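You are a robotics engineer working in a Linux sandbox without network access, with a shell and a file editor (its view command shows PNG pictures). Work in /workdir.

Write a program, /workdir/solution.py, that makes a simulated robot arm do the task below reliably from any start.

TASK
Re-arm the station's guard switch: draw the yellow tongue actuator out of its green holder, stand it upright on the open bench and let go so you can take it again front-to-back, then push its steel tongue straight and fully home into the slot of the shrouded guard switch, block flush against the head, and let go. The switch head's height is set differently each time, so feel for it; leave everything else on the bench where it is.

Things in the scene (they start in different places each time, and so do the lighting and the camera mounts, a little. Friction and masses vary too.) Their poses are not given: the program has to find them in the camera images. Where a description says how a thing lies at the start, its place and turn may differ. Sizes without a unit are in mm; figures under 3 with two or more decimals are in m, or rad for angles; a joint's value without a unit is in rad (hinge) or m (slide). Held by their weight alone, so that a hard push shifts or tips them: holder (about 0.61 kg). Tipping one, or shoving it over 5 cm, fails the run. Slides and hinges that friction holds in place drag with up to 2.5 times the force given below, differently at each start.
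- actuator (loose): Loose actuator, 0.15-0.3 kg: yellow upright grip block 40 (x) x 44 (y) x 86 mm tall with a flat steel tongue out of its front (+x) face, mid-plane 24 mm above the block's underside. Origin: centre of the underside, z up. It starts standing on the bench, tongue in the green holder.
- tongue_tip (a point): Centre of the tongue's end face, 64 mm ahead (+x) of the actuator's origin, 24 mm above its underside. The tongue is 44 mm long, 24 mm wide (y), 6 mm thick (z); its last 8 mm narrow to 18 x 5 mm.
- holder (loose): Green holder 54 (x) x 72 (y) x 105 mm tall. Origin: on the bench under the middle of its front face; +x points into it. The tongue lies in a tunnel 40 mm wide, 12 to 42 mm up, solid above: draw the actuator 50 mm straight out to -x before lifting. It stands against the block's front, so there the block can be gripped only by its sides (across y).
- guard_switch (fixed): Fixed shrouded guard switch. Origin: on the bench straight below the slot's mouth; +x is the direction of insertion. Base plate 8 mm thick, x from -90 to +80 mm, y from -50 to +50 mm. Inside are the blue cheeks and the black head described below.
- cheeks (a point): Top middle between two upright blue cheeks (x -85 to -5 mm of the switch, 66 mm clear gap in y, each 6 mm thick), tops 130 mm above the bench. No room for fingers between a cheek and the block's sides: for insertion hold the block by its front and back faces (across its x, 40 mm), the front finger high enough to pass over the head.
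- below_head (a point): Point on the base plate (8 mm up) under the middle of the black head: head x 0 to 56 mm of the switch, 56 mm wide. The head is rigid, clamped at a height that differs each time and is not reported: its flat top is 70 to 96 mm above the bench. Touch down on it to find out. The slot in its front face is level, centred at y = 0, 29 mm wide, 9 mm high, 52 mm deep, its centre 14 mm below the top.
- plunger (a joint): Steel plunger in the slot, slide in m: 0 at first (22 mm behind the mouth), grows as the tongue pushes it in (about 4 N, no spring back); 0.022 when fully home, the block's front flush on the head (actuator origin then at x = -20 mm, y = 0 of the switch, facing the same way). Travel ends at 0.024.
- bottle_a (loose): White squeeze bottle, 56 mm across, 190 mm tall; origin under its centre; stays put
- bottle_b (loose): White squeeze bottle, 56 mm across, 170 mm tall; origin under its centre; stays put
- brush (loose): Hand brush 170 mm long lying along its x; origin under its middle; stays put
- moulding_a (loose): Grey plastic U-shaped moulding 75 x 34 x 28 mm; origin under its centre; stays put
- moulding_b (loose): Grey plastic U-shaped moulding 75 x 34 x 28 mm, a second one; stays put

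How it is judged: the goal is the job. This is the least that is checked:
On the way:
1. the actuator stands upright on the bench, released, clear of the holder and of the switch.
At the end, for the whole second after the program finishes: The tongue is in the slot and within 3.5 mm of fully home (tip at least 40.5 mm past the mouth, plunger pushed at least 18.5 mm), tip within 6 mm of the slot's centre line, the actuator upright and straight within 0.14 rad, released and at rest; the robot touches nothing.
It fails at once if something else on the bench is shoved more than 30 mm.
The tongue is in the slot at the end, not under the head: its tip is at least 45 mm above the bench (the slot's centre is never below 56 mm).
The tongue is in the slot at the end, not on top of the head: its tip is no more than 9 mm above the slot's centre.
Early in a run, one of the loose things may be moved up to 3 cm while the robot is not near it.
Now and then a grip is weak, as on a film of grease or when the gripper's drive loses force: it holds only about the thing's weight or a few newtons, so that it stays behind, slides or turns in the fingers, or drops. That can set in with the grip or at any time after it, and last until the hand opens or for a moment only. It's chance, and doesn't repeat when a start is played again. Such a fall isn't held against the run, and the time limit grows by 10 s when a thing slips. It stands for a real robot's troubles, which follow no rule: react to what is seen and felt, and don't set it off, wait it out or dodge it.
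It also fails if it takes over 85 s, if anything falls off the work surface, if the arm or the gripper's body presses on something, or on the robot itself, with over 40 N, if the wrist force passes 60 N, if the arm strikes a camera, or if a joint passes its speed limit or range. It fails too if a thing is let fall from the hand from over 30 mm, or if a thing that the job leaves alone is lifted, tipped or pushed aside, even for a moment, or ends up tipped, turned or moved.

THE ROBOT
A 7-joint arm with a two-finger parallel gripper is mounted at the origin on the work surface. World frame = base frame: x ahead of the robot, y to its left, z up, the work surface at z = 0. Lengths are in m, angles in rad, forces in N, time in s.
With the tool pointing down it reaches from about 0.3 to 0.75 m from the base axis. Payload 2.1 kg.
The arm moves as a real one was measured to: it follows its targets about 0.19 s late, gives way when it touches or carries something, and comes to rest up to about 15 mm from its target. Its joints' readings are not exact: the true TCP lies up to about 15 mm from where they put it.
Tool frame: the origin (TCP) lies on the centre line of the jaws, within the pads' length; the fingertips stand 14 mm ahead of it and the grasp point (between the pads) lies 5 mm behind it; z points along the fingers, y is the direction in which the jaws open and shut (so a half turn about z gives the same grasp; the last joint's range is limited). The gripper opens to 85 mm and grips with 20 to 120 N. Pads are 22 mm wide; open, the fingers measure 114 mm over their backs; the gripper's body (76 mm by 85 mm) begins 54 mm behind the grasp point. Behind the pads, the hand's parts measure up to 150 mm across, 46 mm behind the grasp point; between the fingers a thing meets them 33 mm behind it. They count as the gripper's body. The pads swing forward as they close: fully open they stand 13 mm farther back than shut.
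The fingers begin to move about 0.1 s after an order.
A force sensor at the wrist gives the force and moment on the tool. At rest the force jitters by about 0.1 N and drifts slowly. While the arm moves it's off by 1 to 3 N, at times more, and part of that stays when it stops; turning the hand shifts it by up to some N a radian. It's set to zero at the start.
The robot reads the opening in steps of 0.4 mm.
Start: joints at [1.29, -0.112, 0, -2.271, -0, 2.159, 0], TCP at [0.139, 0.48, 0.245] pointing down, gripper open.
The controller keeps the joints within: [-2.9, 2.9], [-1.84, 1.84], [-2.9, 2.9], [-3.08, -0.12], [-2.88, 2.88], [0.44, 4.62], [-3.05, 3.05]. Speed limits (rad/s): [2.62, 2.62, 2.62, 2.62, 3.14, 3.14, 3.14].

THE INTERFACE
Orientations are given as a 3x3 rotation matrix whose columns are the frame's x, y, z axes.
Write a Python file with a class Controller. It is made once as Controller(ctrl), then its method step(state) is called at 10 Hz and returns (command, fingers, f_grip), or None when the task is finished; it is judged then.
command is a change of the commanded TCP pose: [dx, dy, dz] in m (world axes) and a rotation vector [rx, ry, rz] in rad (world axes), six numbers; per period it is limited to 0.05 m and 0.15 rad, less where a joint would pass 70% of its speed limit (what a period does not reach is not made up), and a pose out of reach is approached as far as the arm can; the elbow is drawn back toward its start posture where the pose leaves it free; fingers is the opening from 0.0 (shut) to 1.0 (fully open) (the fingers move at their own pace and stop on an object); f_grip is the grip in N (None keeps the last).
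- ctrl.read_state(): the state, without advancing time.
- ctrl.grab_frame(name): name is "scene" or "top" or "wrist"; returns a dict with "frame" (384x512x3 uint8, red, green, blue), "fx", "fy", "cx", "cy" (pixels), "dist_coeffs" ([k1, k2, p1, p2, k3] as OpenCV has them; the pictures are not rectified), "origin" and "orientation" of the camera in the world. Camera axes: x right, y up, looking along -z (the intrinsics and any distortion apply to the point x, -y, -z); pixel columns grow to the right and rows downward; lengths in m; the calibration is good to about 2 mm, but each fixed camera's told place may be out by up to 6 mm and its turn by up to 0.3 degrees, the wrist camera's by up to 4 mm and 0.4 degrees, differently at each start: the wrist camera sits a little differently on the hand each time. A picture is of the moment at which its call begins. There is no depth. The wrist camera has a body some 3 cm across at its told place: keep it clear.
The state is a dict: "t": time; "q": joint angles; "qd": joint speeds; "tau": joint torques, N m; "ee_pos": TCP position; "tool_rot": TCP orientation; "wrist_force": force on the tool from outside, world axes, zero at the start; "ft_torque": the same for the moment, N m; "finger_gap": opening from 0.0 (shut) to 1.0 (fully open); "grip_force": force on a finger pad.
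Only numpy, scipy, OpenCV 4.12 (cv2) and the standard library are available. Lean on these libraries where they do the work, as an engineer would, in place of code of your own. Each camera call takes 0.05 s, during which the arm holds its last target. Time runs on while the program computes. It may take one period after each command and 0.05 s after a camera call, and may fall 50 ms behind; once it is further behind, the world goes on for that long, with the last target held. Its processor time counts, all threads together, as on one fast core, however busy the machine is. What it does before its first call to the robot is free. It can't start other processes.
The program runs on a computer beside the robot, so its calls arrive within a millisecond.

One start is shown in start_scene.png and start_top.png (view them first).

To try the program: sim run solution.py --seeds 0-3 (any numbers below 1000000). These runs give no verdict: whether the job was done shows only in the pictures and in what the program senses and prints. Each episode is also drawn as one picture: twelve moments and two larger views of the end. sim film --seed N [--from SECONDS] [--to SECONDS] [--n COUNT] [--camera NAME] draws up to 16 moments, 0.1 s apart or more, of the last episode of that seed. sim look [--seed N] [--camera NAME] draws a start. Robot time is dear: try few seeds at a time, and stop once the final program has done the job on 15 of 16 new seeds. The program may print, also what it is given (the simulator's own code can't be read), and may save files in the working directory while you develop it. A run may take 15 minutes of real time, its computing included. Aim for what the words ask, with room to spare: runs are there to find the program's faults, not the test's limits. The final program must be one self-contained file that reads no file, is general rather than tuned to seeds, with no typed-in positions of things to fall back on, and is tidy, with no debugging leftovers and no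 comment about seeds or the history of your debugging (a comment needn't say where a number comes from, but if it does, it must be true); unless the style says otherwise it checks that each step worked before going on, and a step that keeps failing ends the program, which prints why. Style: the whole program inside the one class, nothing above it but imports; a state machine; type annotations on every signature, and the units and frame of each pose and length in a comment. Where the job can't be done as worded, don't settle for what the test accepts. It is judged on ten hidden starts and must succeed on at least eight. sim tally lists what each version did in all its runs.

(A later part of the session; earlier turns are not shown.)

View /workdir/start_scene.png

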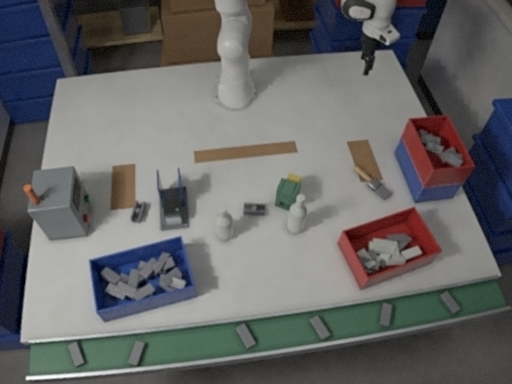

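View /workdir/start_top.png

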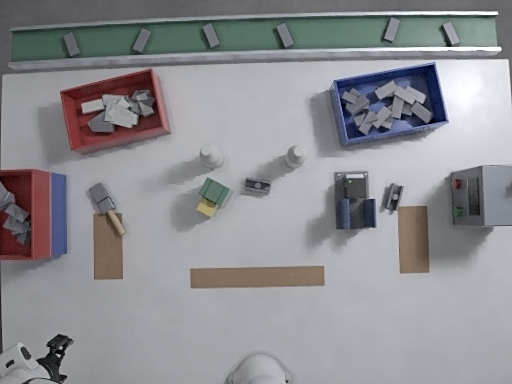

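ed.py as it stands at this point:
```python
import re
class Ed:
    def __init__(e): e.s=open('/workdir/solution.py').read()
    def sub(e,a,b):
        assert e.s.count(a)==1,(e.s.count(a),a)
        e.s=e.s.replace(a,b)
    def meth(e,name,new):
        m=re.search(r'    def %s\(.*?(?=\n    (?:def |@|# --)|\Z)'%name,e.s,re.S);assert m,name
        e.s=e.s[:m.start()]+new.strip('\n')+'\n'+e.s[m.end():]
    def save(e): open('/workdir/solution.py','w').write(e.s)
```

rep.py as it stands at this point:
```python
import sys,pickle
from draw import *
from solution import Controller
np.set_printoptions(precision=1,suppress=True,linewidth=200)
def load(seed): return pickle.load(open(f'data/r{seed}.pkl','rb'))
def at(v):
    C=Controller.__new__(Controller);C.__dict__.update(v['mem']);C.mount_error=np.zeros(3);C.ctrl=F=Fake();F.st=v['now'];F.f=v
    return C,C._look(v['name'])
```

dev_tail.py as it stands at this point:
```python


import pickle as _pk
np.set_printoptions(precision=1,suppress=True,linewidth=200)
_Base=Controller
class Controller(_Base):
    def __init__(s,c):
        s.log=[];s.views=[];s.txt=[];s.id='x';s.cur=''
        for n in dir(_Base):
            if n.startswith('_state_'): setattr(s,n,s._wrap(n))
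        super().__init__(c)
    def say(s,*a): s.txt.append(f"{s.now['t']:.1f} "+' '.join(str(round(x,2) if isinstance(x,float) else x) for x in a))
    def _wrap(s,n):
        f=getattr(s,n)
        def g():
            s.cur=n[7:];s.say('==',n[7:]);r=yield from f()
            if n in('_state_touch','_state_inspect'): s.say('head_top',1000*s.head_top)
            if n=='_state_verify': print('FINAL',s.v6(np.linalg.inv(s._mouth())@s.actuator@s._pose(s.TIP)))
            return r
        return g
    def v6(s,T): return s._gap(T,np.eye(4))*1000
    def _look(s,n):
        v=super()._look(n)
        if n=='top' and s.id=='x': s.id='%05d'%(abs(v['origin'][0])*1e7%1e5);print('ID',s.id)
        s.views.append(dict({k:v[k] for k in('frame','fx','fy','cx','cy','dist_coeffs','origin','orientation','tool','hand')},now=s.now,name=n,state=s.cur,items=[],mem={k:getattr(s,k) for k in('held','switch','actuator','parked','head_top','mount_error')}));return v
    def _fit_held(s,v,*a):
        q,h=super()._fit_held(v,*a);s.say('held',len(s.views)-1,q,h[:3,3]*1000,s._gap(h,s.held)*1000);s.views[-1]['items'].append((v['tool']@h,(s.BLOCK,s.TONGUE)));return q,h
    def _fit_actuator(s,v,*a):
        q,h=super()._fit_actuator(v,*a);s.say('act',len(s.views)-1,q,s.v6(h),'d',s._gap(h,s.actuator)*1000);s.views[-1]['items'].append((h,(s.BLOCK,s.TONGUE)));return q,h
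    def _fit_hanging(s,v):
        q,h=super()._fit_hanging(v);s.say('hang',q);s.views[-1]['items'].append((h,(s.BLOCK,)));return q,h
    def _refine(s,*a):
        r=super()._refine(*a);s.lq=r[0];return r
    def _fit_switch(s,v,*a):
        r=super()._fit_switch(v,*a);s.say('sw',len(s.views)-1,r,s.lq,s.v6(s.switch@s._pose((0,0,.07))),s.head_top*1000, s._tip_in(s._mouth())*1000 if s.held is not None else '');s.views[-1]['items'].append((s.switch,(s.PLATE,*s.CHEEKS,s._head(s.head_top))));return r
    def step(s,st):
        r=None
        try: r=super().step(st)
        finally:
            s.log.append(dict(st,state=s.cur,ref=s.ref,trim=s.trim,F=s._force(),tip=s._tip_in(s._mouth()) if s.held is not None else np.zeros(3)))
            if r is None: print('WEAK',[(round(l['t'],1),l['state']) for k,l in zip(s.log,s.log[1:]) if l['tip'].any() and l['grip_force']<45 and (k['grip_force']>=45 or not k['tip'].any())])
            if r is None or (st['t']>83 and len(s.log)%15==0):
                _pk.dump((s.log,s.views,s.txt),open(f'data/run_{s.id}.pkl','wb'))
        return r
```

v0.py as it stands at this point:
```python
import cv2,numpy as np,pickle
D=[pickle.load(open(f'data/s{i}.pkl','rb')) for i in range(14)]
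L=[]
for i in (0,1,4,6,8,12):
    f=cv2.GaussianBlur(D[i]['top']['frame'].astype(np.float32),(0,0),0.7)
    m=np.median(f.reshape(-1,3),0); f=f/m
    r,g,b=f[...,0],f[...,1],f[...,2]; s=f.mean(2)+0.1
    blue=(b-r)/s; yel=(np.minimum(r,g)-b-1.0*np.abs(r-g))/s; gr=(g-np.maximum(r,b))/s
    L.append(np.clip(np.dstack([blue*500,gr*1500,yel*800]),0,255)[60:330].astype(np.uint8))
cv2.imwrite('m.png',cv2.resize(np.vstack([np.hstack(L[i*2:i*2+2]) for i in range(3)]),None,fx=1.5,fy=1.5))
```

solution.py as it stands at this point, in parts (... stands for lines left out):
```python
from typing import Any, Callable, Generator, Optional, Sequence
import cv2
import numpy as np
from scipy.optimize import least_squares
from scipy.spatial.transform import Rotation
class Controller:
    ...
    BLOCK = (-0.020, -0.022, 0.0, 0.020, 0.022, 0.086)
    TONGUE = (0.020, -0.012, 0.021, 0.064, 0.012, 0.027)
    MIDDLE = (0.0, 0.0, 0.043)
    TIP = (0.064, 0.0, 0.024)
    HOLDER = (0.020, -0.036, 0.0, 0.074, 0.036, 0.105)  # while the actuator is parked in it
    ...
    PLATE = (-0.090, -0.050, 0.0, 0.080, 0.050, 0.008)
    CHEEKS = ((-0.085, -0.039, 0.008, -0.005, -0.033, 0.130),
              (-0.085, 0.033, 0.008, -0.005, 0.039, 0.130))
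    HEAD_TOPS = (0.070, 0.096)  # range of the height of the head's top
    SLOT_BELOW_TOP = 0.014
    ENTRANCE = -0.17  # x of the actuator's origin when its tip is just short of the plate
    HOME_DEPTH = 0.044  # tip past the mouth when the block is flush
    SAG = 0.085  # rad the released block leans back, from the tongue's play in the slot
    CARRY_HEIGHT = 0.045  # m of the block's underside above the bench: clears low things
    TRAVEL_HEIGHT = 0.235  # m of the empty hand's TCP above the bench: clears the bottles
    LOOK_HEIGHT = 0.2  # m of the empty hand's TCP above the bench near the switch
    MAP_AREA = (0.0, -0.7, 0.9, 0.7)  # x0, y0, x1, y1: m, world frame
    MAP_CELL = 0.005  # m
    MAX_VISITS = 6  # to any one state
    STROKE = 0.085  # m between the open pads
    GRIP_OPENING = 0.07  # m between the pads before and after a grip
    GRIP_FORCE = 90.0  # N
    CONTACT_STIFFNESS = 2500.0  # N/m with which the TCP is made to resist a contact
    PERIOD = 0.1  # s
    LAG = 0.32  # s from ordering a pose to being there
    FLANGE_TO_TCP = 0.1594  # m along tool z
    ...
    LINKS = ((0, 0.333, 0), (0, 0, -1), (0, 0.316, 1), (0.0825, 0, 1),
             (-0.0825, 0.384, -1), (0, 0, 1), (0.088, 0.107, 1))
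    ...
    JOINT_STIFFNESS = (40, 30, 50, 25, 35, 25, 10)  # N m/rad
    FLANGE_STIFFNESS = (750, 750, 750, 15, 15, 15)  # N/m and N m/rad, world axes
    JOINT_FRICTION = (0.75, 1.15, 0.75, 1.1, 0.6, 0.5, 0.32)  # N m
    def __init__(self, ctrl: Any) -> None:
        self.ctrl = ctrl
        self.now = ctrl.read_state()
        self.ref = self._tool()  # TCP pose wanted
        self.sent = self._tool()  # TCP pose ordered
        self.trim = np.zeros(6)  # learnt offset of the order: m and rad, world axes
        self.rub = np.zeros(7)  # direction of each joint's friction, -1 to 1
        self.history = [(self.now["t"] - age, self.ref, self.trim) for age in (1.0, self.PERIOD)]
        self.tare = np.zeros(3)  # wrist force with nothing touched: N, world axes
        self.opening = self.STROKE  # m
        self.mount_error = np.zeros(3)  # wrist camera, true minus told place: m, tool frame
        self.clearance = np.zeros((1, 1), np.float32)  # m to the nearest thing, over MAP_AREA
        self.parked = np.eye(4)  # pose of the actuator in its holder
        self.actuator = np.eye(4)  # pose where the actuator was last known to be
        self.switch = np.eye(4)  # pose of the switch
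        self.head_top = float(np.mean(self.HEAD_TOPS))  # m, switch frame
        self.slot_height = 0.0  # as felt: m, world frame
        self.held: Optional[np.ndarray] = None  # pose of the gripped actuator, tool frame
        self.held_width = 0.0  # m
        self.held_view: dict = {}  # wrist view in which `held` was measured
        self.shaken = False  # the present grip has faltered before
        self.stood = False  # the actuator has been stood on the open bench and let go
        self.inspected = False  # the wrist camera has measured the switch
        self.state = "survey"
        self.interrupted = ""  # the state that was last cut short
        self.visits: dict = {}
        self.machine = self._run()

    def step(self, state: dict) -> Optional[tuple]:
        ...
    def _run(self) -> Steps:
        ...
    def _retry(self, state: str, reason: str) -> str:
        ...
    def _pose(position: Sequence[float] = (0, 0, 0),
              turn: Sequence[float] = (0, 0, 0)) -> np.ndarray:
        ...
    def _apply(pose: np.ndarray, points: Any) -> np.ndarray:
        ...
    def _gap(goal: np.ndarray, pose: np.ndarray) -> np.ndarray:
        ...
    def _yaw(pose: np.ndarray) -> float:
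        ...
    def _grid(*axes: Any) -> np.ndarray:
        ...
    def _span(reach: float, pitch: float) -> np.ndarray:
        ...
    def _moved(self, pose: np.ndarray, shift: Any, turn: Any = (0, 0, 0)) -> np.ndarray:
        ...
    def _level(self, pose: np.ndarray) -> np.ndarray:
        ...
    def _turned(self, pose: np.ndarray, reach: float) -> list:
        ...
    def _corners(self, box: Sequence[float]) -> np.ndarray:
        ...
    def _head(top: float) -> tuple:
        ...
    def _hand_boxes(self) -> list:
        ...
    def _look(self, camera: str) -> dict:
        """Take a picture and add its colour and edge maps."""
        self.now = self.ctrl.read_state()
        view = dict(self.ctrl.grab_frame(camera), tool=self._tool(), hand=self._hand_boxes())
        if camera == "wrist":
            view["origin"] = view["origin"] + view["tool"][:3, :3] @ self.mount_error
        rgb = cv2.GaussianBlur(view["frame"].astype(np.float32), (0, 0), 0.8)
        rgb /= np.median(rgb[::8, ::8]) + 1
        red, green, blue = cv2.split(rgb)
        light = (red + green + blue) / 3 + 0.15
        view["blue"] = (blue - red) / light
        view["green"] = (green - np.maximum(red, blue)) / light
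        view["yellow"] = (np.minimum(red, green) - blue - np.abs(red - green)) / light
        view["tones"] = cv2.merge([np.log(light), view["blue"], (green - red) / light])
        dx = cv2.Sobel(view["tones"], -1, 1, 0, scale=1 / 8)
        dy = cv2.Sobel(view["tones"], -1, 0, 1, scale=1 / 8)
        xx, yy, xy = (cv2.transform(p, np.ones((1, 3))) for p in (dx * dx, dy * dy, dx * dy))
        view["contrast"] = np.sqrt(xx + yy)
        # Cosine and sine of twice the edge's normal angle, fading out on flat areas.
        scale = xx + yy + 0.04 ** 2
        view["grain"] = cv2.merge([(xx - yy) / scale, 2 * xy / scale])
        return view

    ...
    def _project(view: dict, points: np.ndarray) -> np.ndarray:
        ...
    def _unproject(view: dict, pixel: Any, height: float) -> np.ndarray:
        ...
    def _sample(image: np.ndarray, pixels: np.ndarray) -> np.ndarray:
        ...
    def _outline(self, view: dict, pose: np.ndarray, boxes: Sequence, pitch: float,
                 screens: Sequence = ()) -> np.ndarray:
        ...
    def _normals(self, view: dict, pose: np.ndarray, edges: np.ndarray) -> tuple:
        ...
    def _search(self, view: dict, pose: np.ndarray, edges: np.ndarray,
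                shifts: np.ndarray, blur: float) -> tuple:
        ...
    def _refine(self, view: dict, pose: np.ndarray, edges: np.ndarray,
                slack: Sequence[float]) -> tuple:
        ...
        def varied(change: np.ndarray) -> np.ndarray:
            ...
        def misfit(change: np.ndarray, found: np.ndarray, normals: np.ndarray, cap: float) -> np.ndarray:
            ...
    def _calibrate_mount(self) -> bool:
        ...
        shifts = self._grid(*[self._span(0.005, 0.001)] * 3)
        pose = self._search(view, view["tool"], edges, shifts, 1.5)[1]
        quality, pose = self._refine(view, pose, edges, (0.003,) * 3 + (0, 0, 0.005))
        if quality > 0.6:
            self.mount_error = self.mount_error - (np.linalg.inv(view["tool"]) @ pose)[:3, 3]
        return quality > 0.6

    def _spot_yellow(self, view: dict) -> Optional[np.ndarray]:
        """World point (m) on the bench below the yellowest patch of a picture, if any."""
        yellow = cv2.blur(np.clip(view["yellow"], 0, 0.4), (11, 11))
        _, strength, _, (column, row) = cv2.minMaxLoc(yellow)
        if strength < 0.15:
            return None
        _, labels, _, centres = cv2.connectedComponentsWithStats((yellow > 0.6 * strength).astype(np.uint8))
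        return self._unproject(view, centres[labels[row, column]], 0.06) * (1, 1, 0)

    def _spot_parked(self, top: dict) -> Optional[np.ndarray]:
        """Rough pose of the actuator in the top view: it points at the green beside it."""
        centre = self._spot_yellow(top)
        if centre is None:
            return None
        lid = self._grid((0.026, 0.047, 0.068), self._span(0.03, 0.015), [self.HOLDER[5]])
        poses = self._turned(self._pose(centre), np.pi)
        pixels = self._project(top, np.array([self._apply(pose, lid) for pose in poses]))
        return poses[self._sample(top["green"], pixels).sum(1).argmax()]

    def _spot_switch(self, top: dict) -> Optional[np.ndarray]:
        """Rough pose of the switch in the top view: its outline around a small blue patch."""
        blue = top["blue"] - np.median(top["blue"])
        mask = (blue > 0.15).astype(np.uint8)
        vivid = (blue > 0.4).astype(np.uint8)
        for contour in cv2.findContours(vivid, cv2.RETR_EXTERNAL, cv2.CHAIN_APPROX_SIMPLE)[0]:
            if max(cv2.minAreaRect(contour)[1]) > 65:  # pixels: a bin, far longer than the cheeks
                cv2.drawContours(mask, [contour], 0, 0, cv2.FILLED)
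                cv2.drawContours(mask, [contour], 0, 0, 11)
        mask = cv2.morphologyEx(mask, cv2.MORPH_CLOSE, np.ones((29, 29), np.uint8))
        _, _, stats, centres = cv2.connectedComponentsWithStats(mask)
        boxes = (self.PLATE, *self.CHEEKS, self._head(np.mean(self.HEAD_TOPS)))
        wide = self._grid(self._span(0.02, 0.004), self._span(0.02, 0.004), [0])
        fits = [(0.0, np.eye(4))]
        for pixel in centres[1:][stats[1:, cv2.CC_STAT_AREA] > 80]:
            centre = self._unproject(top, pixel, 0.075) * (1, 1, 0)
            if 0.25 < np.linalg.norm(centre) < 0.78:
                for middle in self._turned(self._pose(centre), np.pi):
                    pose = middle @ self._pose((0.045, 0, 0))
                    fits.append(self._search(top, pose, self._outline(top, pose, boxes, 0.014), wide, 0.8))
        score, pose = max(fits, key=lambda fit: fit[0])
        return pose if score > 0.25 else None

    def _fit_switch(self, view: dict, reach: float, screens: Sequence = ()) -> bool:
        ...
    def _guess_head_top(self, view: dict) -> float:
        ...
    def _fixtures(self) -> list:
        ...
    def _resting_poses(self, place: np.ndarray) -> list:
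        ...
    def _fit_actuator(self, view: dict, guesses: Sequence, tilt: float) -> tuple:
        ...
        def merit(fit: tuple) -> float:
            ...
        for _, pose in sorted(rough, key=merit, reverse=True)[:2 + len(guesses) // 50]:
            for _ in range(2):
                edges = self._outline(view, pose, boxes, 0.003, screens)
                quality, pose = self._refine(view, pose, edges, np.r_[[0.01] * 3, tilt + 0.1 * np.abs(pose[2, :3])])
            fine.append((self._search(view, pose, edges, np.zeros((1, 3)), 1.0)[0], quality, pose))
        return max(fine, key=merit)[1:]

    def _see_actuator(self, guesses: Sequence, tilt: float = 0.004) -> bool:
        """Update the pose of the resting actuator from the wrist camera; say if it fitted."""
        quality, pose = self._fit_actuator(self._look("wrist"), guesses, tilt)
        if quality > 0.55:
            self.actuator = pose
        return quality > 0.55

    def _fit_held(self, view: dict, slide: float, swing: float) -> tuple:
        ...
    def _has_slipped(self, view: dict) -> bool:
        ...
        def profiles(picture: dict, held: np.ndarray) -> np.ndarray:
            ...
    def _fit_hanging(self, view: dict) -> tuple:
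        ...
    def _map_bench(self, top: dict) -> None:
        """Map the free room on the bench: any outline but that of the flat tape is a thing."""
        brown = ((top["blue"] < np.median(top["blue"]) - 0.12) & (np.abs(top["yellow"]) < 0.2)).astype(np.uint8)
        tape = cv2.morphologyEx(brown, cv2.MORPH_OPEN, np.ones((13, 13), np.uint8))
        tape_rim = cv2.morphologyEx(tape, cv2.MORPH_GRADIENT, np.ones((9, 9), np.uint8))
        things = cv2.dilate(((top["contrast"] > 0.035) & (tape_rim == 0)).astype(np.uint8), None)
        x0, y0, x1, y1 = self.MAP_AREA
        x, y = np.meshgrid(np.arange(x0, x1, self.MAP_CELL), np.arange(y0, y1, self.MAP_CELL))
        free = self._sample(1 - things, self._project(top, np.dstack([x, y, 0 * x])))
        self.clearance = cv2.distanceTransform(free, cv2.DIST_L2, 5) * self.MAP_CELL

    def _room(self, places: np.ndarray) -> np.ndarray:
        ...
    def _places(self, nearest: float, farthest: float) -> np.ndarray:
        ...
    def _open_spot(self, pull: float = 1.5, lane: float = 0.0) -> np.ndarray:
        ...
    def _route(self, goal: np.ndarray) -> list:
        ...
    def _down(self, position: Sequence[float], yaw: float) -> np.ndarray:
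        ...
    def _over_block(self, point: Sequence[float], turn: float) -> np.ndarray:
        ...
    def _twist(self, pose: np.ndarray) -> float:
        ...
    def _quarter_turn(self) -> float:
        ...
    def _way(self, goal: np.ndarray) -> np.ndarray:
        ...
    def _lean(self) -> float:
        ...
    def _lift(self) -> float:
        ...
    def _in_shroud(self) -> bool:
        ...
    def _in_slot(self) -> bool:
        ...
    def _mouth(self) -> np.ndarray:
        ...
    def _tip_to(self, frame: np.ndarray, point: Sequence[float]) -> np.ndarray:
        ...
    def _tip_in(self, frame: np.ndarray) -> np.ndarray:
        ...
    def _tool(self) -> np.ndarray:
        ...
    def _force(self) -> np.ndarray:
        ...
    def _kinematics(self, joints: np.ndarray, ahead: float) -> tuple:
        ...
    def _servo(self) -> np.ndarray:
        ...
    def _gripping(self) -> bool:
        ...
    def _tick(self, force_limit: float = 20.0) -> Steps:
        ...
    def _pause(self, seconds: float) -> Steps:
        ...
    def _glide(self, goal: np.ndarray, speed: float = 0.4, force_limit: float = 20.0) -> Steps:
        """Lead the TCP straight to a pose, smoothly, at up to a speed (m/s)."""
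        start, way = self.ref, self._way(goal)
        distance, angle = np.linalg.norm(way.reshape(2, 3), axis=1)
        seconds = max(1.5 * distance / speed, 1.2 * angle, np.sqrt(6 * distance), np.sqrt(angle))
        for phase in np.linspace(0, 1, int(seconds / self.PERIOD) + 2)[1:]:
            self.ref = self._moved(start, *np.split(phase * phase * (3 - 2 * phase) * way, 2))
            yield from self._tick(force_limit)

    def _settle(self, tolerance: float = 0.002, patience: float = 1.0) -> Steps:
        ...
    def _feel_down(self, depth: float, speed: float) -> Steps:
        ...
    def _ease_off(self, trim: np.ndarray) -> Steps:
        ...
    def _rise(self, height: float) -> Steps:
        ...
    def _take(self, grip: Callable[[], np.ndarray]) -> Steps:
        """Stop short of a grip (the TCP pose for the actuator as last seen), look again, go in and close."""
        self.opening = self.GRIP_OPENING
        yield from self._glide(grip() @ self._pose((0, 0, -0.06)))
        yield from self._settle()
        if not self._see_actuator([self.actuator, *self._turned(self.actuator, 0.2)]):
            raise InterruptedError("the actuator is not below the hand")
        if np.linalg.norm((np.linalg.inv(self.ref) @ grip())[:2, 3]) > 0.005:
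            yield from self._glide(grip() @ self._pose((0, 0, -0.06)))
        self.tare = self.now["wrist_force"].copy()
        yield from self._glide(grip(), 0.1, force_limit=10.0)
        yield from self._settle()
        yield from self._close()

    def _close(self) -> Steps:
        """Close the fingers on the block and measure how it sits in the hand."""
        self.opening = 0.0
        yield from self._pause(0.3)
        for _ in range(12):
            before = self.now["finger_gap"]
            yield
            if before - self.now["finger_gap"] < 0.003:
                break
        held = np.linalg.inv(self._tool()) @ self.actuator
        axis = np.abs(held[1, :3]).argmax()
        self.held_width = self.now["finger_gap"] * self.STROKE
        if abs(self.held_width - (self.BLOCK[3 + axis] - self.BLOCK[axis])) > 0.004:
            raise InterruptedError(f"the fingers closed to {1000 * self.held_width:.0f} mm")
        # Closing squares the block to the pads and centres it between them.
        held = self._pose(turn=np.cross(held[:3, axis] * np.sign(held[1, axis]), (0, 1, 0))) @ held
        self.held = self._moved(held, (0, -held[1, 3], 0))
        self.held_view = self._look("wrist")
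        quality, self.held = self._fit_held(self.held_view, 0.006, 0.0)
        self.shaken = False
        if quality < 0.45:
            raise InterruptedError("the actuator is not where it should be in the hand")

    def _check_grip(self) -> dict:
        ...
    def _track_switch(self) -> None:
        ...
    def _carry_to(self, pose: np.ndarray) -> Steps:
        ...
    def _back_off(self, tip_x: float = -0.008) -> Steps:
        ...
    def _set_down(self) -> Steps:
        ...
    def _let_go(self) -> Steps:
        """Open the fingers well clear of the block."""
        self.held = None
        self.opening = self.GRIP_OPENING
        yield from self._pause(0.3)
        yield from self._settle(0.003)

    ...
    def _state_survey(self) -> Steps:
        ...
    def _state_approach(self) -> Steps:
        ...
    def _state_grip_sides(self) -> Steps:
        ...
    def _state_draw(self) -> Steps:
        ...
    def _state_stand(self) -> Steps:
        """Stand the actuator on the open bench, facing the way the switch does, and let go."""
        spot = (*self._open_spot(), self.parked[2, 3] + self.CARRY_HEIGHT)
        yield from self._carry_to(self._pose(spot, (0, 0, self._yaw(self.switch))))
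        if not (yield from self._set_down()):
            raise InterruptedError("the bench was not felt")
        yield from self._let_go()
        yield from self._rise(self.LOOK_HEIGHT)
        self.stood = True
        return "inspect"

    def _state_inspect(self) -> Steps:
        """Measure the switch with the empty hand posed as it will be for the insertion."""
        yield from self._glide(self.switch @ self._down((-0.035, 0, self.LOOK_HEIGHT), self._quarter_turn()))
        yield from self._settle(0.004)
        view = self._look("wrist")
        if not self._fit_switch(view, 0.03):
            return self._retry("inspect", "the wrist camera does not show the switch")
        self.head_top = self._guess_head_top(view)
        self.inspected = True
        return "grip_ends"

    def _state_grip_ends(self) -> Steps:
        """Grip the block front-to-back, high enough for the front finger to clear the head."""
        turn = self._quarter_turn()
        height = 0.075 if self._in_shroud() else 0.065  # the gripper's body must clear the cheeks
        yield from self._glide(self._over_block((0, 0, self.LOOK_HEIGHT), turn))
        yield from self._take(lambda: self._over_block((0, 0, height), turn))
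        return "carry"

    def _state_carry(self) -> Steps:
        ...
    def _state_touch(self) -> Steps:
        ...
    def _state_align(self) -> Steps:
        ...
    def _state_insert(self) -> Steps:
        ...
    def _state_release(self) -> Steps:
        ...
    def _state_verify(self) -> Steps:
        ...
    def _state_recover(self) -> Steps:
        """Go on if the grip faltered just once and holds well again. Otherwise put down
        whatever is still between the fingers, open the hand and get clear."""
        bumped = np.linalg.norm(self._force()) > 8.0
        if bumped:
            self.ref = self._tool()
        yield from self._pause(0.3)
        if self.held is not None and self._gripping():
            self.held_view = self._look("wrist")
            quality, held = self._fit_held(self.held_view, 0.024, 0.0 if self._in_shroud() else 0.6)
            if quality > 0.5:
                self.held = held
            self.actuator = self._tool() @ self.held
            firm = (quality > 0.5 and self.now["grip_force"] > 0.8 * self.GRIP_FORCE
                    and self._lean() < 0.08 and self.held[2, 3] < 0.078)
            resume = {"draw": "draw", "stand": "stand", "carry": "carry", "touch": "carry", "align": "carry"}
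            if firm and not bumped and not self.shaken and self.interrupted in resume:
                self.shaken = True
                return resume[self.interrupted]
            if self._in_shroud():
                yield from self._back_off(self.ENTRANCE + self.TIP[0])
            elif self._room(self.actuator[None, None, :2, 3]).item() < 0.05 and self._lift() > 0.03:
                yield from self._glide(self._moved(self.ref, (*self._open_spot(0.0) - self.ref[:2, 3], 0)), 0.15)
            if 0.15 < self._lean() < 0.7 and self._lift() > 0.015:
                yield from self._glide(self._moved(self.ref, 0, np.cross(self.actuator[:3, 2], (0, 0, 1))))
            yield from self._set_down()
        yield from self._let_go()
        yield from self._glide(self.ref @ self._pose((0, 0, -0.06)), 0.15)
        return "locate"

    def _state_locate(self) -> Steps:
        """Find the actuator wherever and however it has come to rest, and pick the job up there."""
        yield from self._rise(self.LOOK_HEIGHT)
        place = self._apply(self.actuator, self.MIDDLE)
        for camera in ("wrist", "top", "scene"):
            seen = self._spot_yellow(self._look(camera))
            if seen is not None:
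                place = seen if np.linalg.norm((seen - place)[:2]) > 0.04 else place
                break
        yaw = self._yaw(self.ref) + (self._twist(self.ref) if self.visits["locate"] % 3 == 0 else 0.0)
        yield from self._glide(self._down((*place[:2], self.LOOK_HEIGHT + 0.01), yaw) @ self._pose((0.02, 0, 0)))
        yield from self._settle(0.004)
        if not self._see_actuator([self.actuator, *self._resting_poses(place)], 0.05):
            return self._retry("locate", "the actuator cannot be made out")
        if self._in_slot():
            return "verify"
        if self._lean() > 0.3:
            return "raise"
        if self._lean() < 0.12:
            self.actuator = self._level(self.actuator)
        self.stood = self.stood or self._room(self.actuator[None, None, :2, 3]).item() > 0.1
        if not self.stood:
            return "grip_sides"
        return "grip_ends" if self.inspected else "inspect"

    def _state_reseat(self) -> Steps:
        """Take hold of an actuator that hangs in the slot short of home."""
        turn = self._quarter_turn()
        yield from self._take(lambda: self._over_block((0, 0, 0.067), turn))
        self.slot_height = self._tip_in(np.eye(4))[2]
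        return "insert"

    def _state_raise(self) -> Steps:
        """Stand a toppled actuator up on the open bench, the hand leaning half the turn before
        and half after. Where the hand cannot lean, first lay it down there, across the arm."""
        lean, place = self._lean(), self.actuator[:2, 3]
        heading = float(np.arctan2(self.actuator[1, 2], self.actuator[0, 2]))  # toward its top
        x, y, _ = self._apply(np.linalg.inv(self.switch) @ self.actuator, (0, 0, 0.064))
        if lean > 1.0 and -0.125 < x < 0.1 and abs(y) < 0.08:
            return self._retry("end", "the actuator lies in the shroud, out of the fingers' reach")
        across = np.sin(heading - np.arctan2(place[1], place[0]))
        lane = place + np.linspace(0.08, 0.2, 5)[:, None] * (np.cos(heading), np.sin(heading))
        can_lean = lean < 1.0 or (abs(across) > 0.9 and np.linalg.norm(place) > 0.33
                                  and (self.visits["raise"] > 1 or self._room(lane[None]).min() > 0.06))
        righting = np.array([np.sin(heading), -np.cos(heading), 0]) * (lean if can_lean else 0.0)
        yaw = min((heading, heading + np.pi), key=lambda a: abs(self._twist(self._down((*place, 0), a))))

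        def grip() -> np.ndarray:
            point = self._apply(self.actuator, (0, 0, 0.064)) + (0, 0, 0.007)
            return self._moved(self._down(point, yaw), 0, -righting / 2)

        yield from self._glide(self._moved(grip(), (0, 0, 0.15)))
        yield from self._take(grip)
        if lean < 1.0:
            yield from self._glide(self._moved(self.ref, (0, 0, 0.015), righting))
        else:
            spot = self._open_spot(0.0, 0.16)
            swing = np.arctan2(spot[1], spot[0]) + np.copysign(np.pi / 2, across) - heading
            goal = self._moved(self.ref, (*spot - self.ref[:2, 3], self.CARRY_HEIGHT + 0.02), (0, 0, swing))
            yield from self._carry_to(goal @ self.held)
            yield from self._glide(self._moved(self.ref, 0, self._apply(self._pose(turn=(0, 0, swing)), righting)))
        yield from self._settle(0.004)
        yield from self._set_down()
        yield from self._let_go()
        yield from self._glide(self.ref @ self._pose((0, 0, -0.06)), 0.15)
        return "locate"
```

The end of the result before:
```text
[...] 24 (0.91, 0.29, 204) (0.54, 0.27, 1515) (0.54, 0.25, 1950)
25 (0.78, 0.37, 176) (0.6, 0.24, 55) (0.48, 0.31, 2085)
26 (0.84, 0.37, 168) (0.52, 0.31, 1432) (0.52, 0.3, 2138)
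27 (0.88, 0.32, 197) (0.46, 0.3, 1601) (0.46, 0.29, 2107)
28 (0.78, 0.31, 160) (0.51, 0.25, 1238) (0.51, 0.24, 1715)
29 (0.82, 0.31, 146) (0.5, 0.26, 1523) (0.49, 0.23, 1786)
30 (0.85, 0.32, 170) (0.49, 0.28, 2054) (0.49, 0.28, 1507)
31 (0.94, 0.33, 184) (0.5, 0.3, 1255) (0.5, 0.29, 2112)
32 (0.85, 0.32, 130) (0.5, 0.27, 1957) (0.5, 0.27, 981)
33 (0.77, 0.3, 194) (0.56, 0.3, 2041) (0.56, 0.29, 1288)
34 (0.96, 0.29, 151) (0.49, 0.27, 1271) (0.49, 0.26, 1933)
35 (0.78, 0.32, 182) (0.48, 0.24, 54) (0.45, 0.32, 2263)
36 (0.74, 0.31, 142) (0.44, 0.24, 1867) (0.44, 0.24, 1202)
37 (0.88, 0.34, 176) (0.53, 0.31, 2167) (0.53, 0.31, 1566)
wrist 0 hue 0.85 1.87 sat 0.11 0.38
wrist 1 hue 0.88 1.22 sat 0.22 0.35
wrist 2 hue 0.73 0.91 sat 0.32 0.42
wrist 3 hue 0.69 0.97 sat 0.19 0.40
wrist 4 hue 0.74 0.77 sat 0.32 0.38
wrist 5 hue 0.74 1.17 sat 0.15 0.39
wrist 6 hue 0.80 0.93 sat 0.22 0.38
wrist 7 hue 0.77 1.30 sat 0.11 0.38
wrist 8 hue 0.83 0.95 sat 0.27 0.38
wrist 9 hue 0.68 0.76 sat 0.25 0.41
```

```bash
cd /workdir; python3 - <<'E'
from ed import *
e=Ed()
e.sub("rgb /= np.median(rgb[::8, ::8]) + 1\n","rgb /= np.median(rgb[::8, ::8], axis=(0, 1)) + 1  # the bench is white\n")
e.sub('''        view["yellow"] = (np.minimum(red, green) - blue - np.abs(red - green)) / light
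''','''        # Hue of the warm colours, from 0 for red to 1 for lemon; 0 for all other colours.
        hue = (green - blue) / np.maximum(red - blue, 0.01)
        view["hue"] = hue * ((view["blue"] < -0.14) & (hue > 0) & (hue < 1.4))
''')
e.sub("        self.clearance = np.zeros(","        self.yellow_hue = 0.0  # hue that parts the block's yellow from the tape's brown\n        self.clearance = np.zeros(")
e.meth('_spot_yellow','''
    def _yellow_patch(self, view: dict, near: np.ndarray) -> Optional[np.ndarray]:
        """Centre (pixels) of the block-sized yellow patch nearest to a world point (m), if any."""
        yellow = cv2.medianBlur((view["hue"] > self.yellow_hue).astype(np.uint8), 5)
        _, _, stats, centres = cv2.connectedComponentsWithStats(yellow)
        least = (0.022 * view["fx"] / np.linalg.norm(near - view["origin"])) ** 2
        patches = centres[1:][stats[1:, cv2.CC_STAT_AREA] > least]
        return min(patches, key=lambda centre: np.linalg.norm(centre - self._project(view, near)), default=None)
''')
e.sub('''        """Rough pose of the actuator in the top view: it points at the green beside it."""
        centre = self._spot_yellow(top)
        if centre is None:
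            return None
''','''        """Rough pose of the actuator in the top view: the yellowest patch beside something
        green, pointing at the green. Also learns the block's hue."""
        beside_green = cv2.dilate(cv2.blur(top["green"], (13, 13)), np.ones((51, 51))) > 0.03
        yellow = cv2.GaussianBlur(top["hue"] ** 3, (0, 0), 4) * beside_green
        _, strength, _, (column, row) = cv2.minMaxLoc(yellow)
        if strength < 0.12:
            return None
        block_hue = cv2.medianBlur(top["hue"], 5)[row, column]
        self.yellow_hue = float(0.4 * block_hue + 0.6 * np.median(top["hue"][top["hue"] > 0.3]))
        centre = self._unproject(top, (column, row), 0.07) * (1, 1, 0)
''')
e.sub('''(top["blue"] < np.median(top["blue"]) - 0.12) & (np.abs(top["yellow"]) < 0.2)''','''(top["hue"] > 0.25) & (top["hue"] < self.yellow_hue)''')
e.sub('''        blue = top["blue"] - np.median(top["blue"])
        mask = (blue > 0.15).astype(np.uint8)
        vivid = (blue > 0.4)''','''        mask = (top["blue"] > 0.15).astype(np.uint8)
        vivid = (top["blue"] > 0.4)''')
e.meth('_fit_actuator','''
    def _fit_actuator(self, view: dict, guesses: list, tilt: float) -> tuple:
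        """Best (quality, pose) of the actuator: either where it was last known to be, or a guessed
        pose slid sideways onto the yellow in the picture. Its tilt may be out by an angle (rad)."""
        poses = [self.actuator]
        patch = self._yellow_patch(view, self._apply(guesses[0], self.MIDDLE))
        for guess in guesses if patch is not None else ():
            pixels = self._project(view, self._apply(guess, self._corners(self.BLOCK)))
            shape = cv2.moments(cv2.convexHull(pixels.astype(np.float32)))
            expected = np.array([shape["m10"], shape["m01"]]) / shape["m00"]
            height = self._apply(guess, self.MIDDLE)[2] + 0.01
            slide = self._unproject(view, patch, height) - self._unproject(view, expected, height)
            poses.append(self._moved(guess, slide))

        def merit(fit: tuple) -> float:
            """Edge agreement, less a little for having turned since the actuator was last known."""
            return fit[0] - 0.025 * np.linalg.norm(self._gap(fit[-1], self.actuator)[3:])

        boxes, screens, fine = (self.BLOCK, self.TONGUE), self._fixtures(), []
        shifts = self._grid(self._span(0.01, 0.0025), self._span(0.01, 0.0025), self._span(0.01, 0.01))
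        rough = [self._search(view, pose, self._outline(view, pose, boxes, 0.008, screens), shifts, 2.0)
                 for pose in poses]
        for _, pose in sorted(rough, key=merit, reverse=True)[:2 + len(poses) // 50]:
            for _ in range(2):
                edges = self._outline(view, pose, boxes, 0.003, screens)
                slack = np.r_[0.01, 0.01, 0.01, tilt + 0.1 * np.abs(pose[2, :3])]
                quality, pose = self._refine(view, pose, edges, slack)
            fine.append((self._search(view, pose, edges, np.zeros((1, 3)), 1.0)[0], quality, pose))
        return max(fine, key=merit)[1:]
''')
e.sub("guesses: Sequence, tilt: float = 0.004","guesses: list, tilt: float = 0.004")
e.sub("[self.actuator, *self._turned(self.actuator, 0.2)]","self._turned(self.actuator, 0.2)")
e.meth('_state_locate','''
    def _state_locate(self) -> Steps:
        """Find the actuator wherever and however it has come to rest, and pick the job up there."""
        yield from self._rise(self.LOOK_HEIGHT)
        place = self._apply(self.actuator, self.MIDDLE)
        for camera in ("wrist", "top", "scene"):
            view = self._look(camera)
            patch = self._yellow_patch(view, place * (1, 1, 0))
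            if patch is not None:
                seen = self._unproject(view, patch, 0.05)
                place = seen if np.linalg.norm((seen - place)[:2]) > 0.04 else place
                break
        if not 0.25 < np.linalg.norm(place[:2]) < 0.78:
            return self._retry("end", "the actuator is out of the arm's reach")
        hover = self._down((*place[:2], self.TRAVEL_HEIGHT), self._yaw(self.ref))
        yield from self._glide(hover @ self._pose((0.02, 0, 0)))
        yield from self._settle(0.004)
        if not self._see_actuator(self._resting_poses(place), 0.05):
            return self._retry("locate", "the actuator cannot be made out")
        if self._in_slot():
            return "verify"
        return "raise" if self._lean() > 0.3 else self._regrip_state()

    def _regrip_state(self) -> str:
        """The state that goes on with an actuator that stands free."""
        if self._lean() < 0.12:
            self.actuator = self._level(self.actuator)
        self.stood = self.stood or self._room(self.actuator[None, None, :2, 3]).item() > 0.1
        if not self.stood:
            return "grip_sides"
        return "grip_ends" if self.inspected else "inspect"
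''')
e.sub('''        yield from self._pause(0.3)
        if self.held is not None and self._gripping():''','''        yield from self._pause(self.LAG)  # the arm comes to a stop
        standing = False
        if self.held is not None and self._gripping():''')
e.sub('''            yield from self._set_down()
        yield from self._let_go()
        yield from self._glide(self.ref @ self._pose((0, 0, -0.06)), 0.15)
        return "locate"
''','''            standing = (yield from self._set_down()) and quality > 0.5 and self._lean() < 0.12
        yield from self._let_go()
        yield from self._glide(self.ref @ self._pose((0, 0, -0.06)), 0.15)
        return self._regrip_state() if standing else "locate"
''')
e.sub('''        yield from self._rise(self.LOOK_HEIGHT)
        self.stood = True
''','''        self.stood = True
''')
e.sub('''for the insertion."""
''','''for the insertion."""
        yield from self._rise(self.LOOK_HEIGHT)
''')
e.sub('''        yield from self._glide(self._over_block((0, 0, self.LOOK_HEIGHT), turn))
''','''        yield from self._glide(self._over_block((0, 0, self.ref[2, 3] - self.actuator[2, 3]), turn))
''')
e.sub("1.5 * distance / speed, 1.2 * angle, np.sqrt(6 * distance), np.sqrt(angle))","1.5 * distance / speed, np.sqrt(6 * distance),\n                      1.2 * angle, np.sqrt(angle), 1.8 * np.linalg.norm(way[3:5]))")
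e.meth('_state_raise','''
    def _state_raise(self) -> Steps:
        """Stand a toppled actuator up, the hand leaning by half the turn before and half after.
        Where the hand cannot lean so far, first lay it on the open bench, across the arm."""
        lean, place = self._lean(), self.actuator[:2, 3]
        lying = lean > 1.0  # otherwise it is propped on its tongue
        hold = (0, 0, 0.064)  # m, actuator frame
        x, y, _ = self._apply(np.linalg.inv(self.switch) @ self.actuator, hold)
        if -0.125 < x < 0.1 and abs(y) < 0.08:
            return self._retry("end", "the actuator has toppled in the shroud, where the hand cannot right it")
        heading = float(np.arctan2(self.actuator[1, 2], self.actuator[0, 2]))  # toward its top
        across = np.sin(heading - np.arctan2(place[1], place[0]))
        lane = place + np.linspace(0.08, 0.2, 5)[:, None] * (np.cos(heading), np.sin(heading))
        roomy = self.visits["raise"] > 1 or self._room(lane[None]).min() > 0.06
        can_lean = not lying or (roomy and abs(across) > 0.85 and np.linalg.norm(place) > 0.33)
        righting = np.array([np.sin(heading), -np.cos(heading), 0]) * lean * can_lean  # rad, world axes
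        yaw = heading if abs(self._twist(self._down((*place, 0), heading))) < 2.4 else heading + np.pi

        def grip() -> np.ndarray:
            point = self._apply(self.actuator, hold) + (0, 0, 0.007)
            return self._moved(self._down(point, yaw), 0, -righting / 2)

        yield from self._glide(self._down((*grip()[:2, 3], self.LOOK_HEIGHT), yaw))
        yield from self._take(grip)
        if lying:
            spot = self._open_spot(0.0, 0.16)
            swing = self._pose(turn=(0, 0, np.arctan2(spot[1], spot[0]) + np.copysign(np.pi / 2, across) - heading))
            goal = swing @ self.ref
            goal[:3, 3] = (*spot, self.ref[2, 3] + self.CARRY_HEIGHT + 0.01)
            yield from self._carry_to(goal @ self.held)
            yield from self._glide(self._moved(self.ref, 0, self._apply(swing, righting)))
        else:
            yield from self._glide(self._moved(self.ref, (0, 0, 0.015), righting))
        yield from self._settle(0.004)
        yield from self._set_down()
        yield from self._let_go()
        yield from self._glide(self.ref @ self._pose((0, 0, -0.06)), 0.15)
        if can_lean:
            return "locate"
        yield from self._rise(0.13)
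        return "raise"
''')
e.save()
E
sed -i "s/'mount_error')/'mount_error','yellow_hue')/" dev_tail.py
python3 - <<'E'
from rep import *
L=[]
D=[pickle.load(open(f'data/s{i}.pkl','rb')) for i in range(14)]
T=[d['top'] for d in D]+[dict(D[0]['top'],frame=cv2.imread(p.strip())[...,::-1].copy()) for p in open('looks.txt')]
for i,t in enumerate(T):
    F=Fake();F.st=D[0]['st'];F.f=t;C=Controller(F);sc=[];o=C._search
    def sp(*a): r=o(*a);sc.append(r);return r
    C._search=sp
    top=C._look('top');a=C._spot_parked(top);s=C._spot_switch(top);C._map_bench(top)
    if a is None or s is None: print(i,'FAIL',a is None,s is None);continue
    far=[x[0] for x in sc if np.linalg.norm(C._gap(x[1],s)*[1,1,1,.1,.1,.1])>.05]
    print(i,'%.2f sw %.2f next %.2f'%(C.yellow_hue,max(x[0] for x in sc),max(far)),end=' | ')
    im=draw(C,top,[(s,(C.PLATE,*C.CHEEKS)),(a,(C.BLOCK,C.HOLDER))],1)
    for p,r in((s,45),(a,35)):
        p=C._project(top,p[:3,3]+[0,0,.06]).astype(int);L.append(cv2.resize(im[p[1]-r:p[1]+r,p[0]-r:p[0]+r],(150,150)))
sheet(L,10)
M=[]
for sd in(9,3,4,8):
    V=load(sd)[1];C,top=at(V[1]);C._spot_parked(top);yh=C.yellow_hue;o=[]
    for i,v in enumerate(V):
        if v['mem']['held'] is None and i>1 and v['state'] not in('inspect','verify'):
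            C,w=at(v);C.yellow_hue=yh
            if v['items']:
                q,p=C._fit_actuator(w,C._resting_poses(v['items'][0][0][:3,3]) if v['state']=='locate' else C._turned(C.actuator,.3),.004);o.append('%d:%.2f/%.0f'%(i,q,1000*np.linalg.norm((p-v['items'][0][0])[:3,3])))
            if sd==9 and 17<=i<=22: im=v['frame'][...,::-1].copy();im[w['hue']>yh]=(255,0,255);M.append(im)
    print('\n',sd,*o)
sheet(M,3,'m2.png')
E
```

View /workdir/m.png

View /workdir/m2.png

```text
0 0.64 sw 0.42 next 0.26 | 1 0.64 sw 0.54 next 0.39 | 2 0.61 sw 0.53 next 0.25 | 3 0.57 sw 0.53 next 0.32 | 4 0.61 sw 0.48 next 0.27 | 5 0.65 sw 0.59 next 0.41 | 6 0.67 sw 0.41 next 0.27 | 7 0.61 sw 0.48 next 0.34 | 8 0.65 sw 0.57 next 0.34 | 9 0.62 sw 0.57 next 0.33 | 10 0.66 sw 0.49 next 0.33 | 11 0.71 sw 0.54 next 0.38 | 12 0.64 sw 0.59 next 0.36 | 13 0.62 sw 0.48 next 0.34 | 14 0.70 sw 0.48 next 0.37 | 15 0.54 sw 0.48 next 0.30 | 16 0.56 sw 0.52 next 0.33 | 17 0.63 sw 0.50 next 0.31 | 18 0.63 sw 0.51 next 0.38 | 19 0.60 sw 0.45 next 0.29 | 20 0.67 sw 0.42 next 0.23 | 21 0.60 sw 0.48 next 0.39 | 22 0.58 sw 0.56 next 0.38 | 23 0.66 sw 0.43 next 0.24 | 24 0.69 sw 0.55 next 0.39 | 25 0.60 sw 0.46 next 0.23 | 26 0.65 sw 0.54 next 0.37 | 27 0.63 sw 0.52 next 0.35 | 28 0.62 sw 0.37 next 0.19 | 29 0.62 sw 0.43 next 0.31 | 30 0.63 sw 0.52 next 0.38 | 31 0.67 sw 0.52 next 0.32 | 32 0.64 sw 0.57 next 0.38 | 33 0.64 sw 0.56 next 0.33 | 34 0.68 sw 0.48 next 0.34 | 35 FAIL False True
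36 0.56 sw 0.47 next 0.30 | 37 0.67 sw 0.51 next 0.34 | 
 9 2:0.92/0 3:0.93/0 9:0.88/0 12:0.95/2 13:0.82/0 18:0.90/2 19:0.87/8 23:0.90/3 24:0.74/4 28:0.98/0 29:0.90/4 33:0.99/0 34:0.75/4 38:0.90/1

 3 2:0.96/1 3:0.91/0 9:0.87/0

 4 2:0.92/0 3:0.96/0 9:0.86/1 11:0.96/0

 8 2:1.00/0 3:0.98/0 7:0.93/0 8:0.89/0 12:0.94/0 13:0.93/0 19:0.94/2 20:0.86/0 25:0.97/0 26:0.81/0 31:0.89/0 33:0.90/0
```

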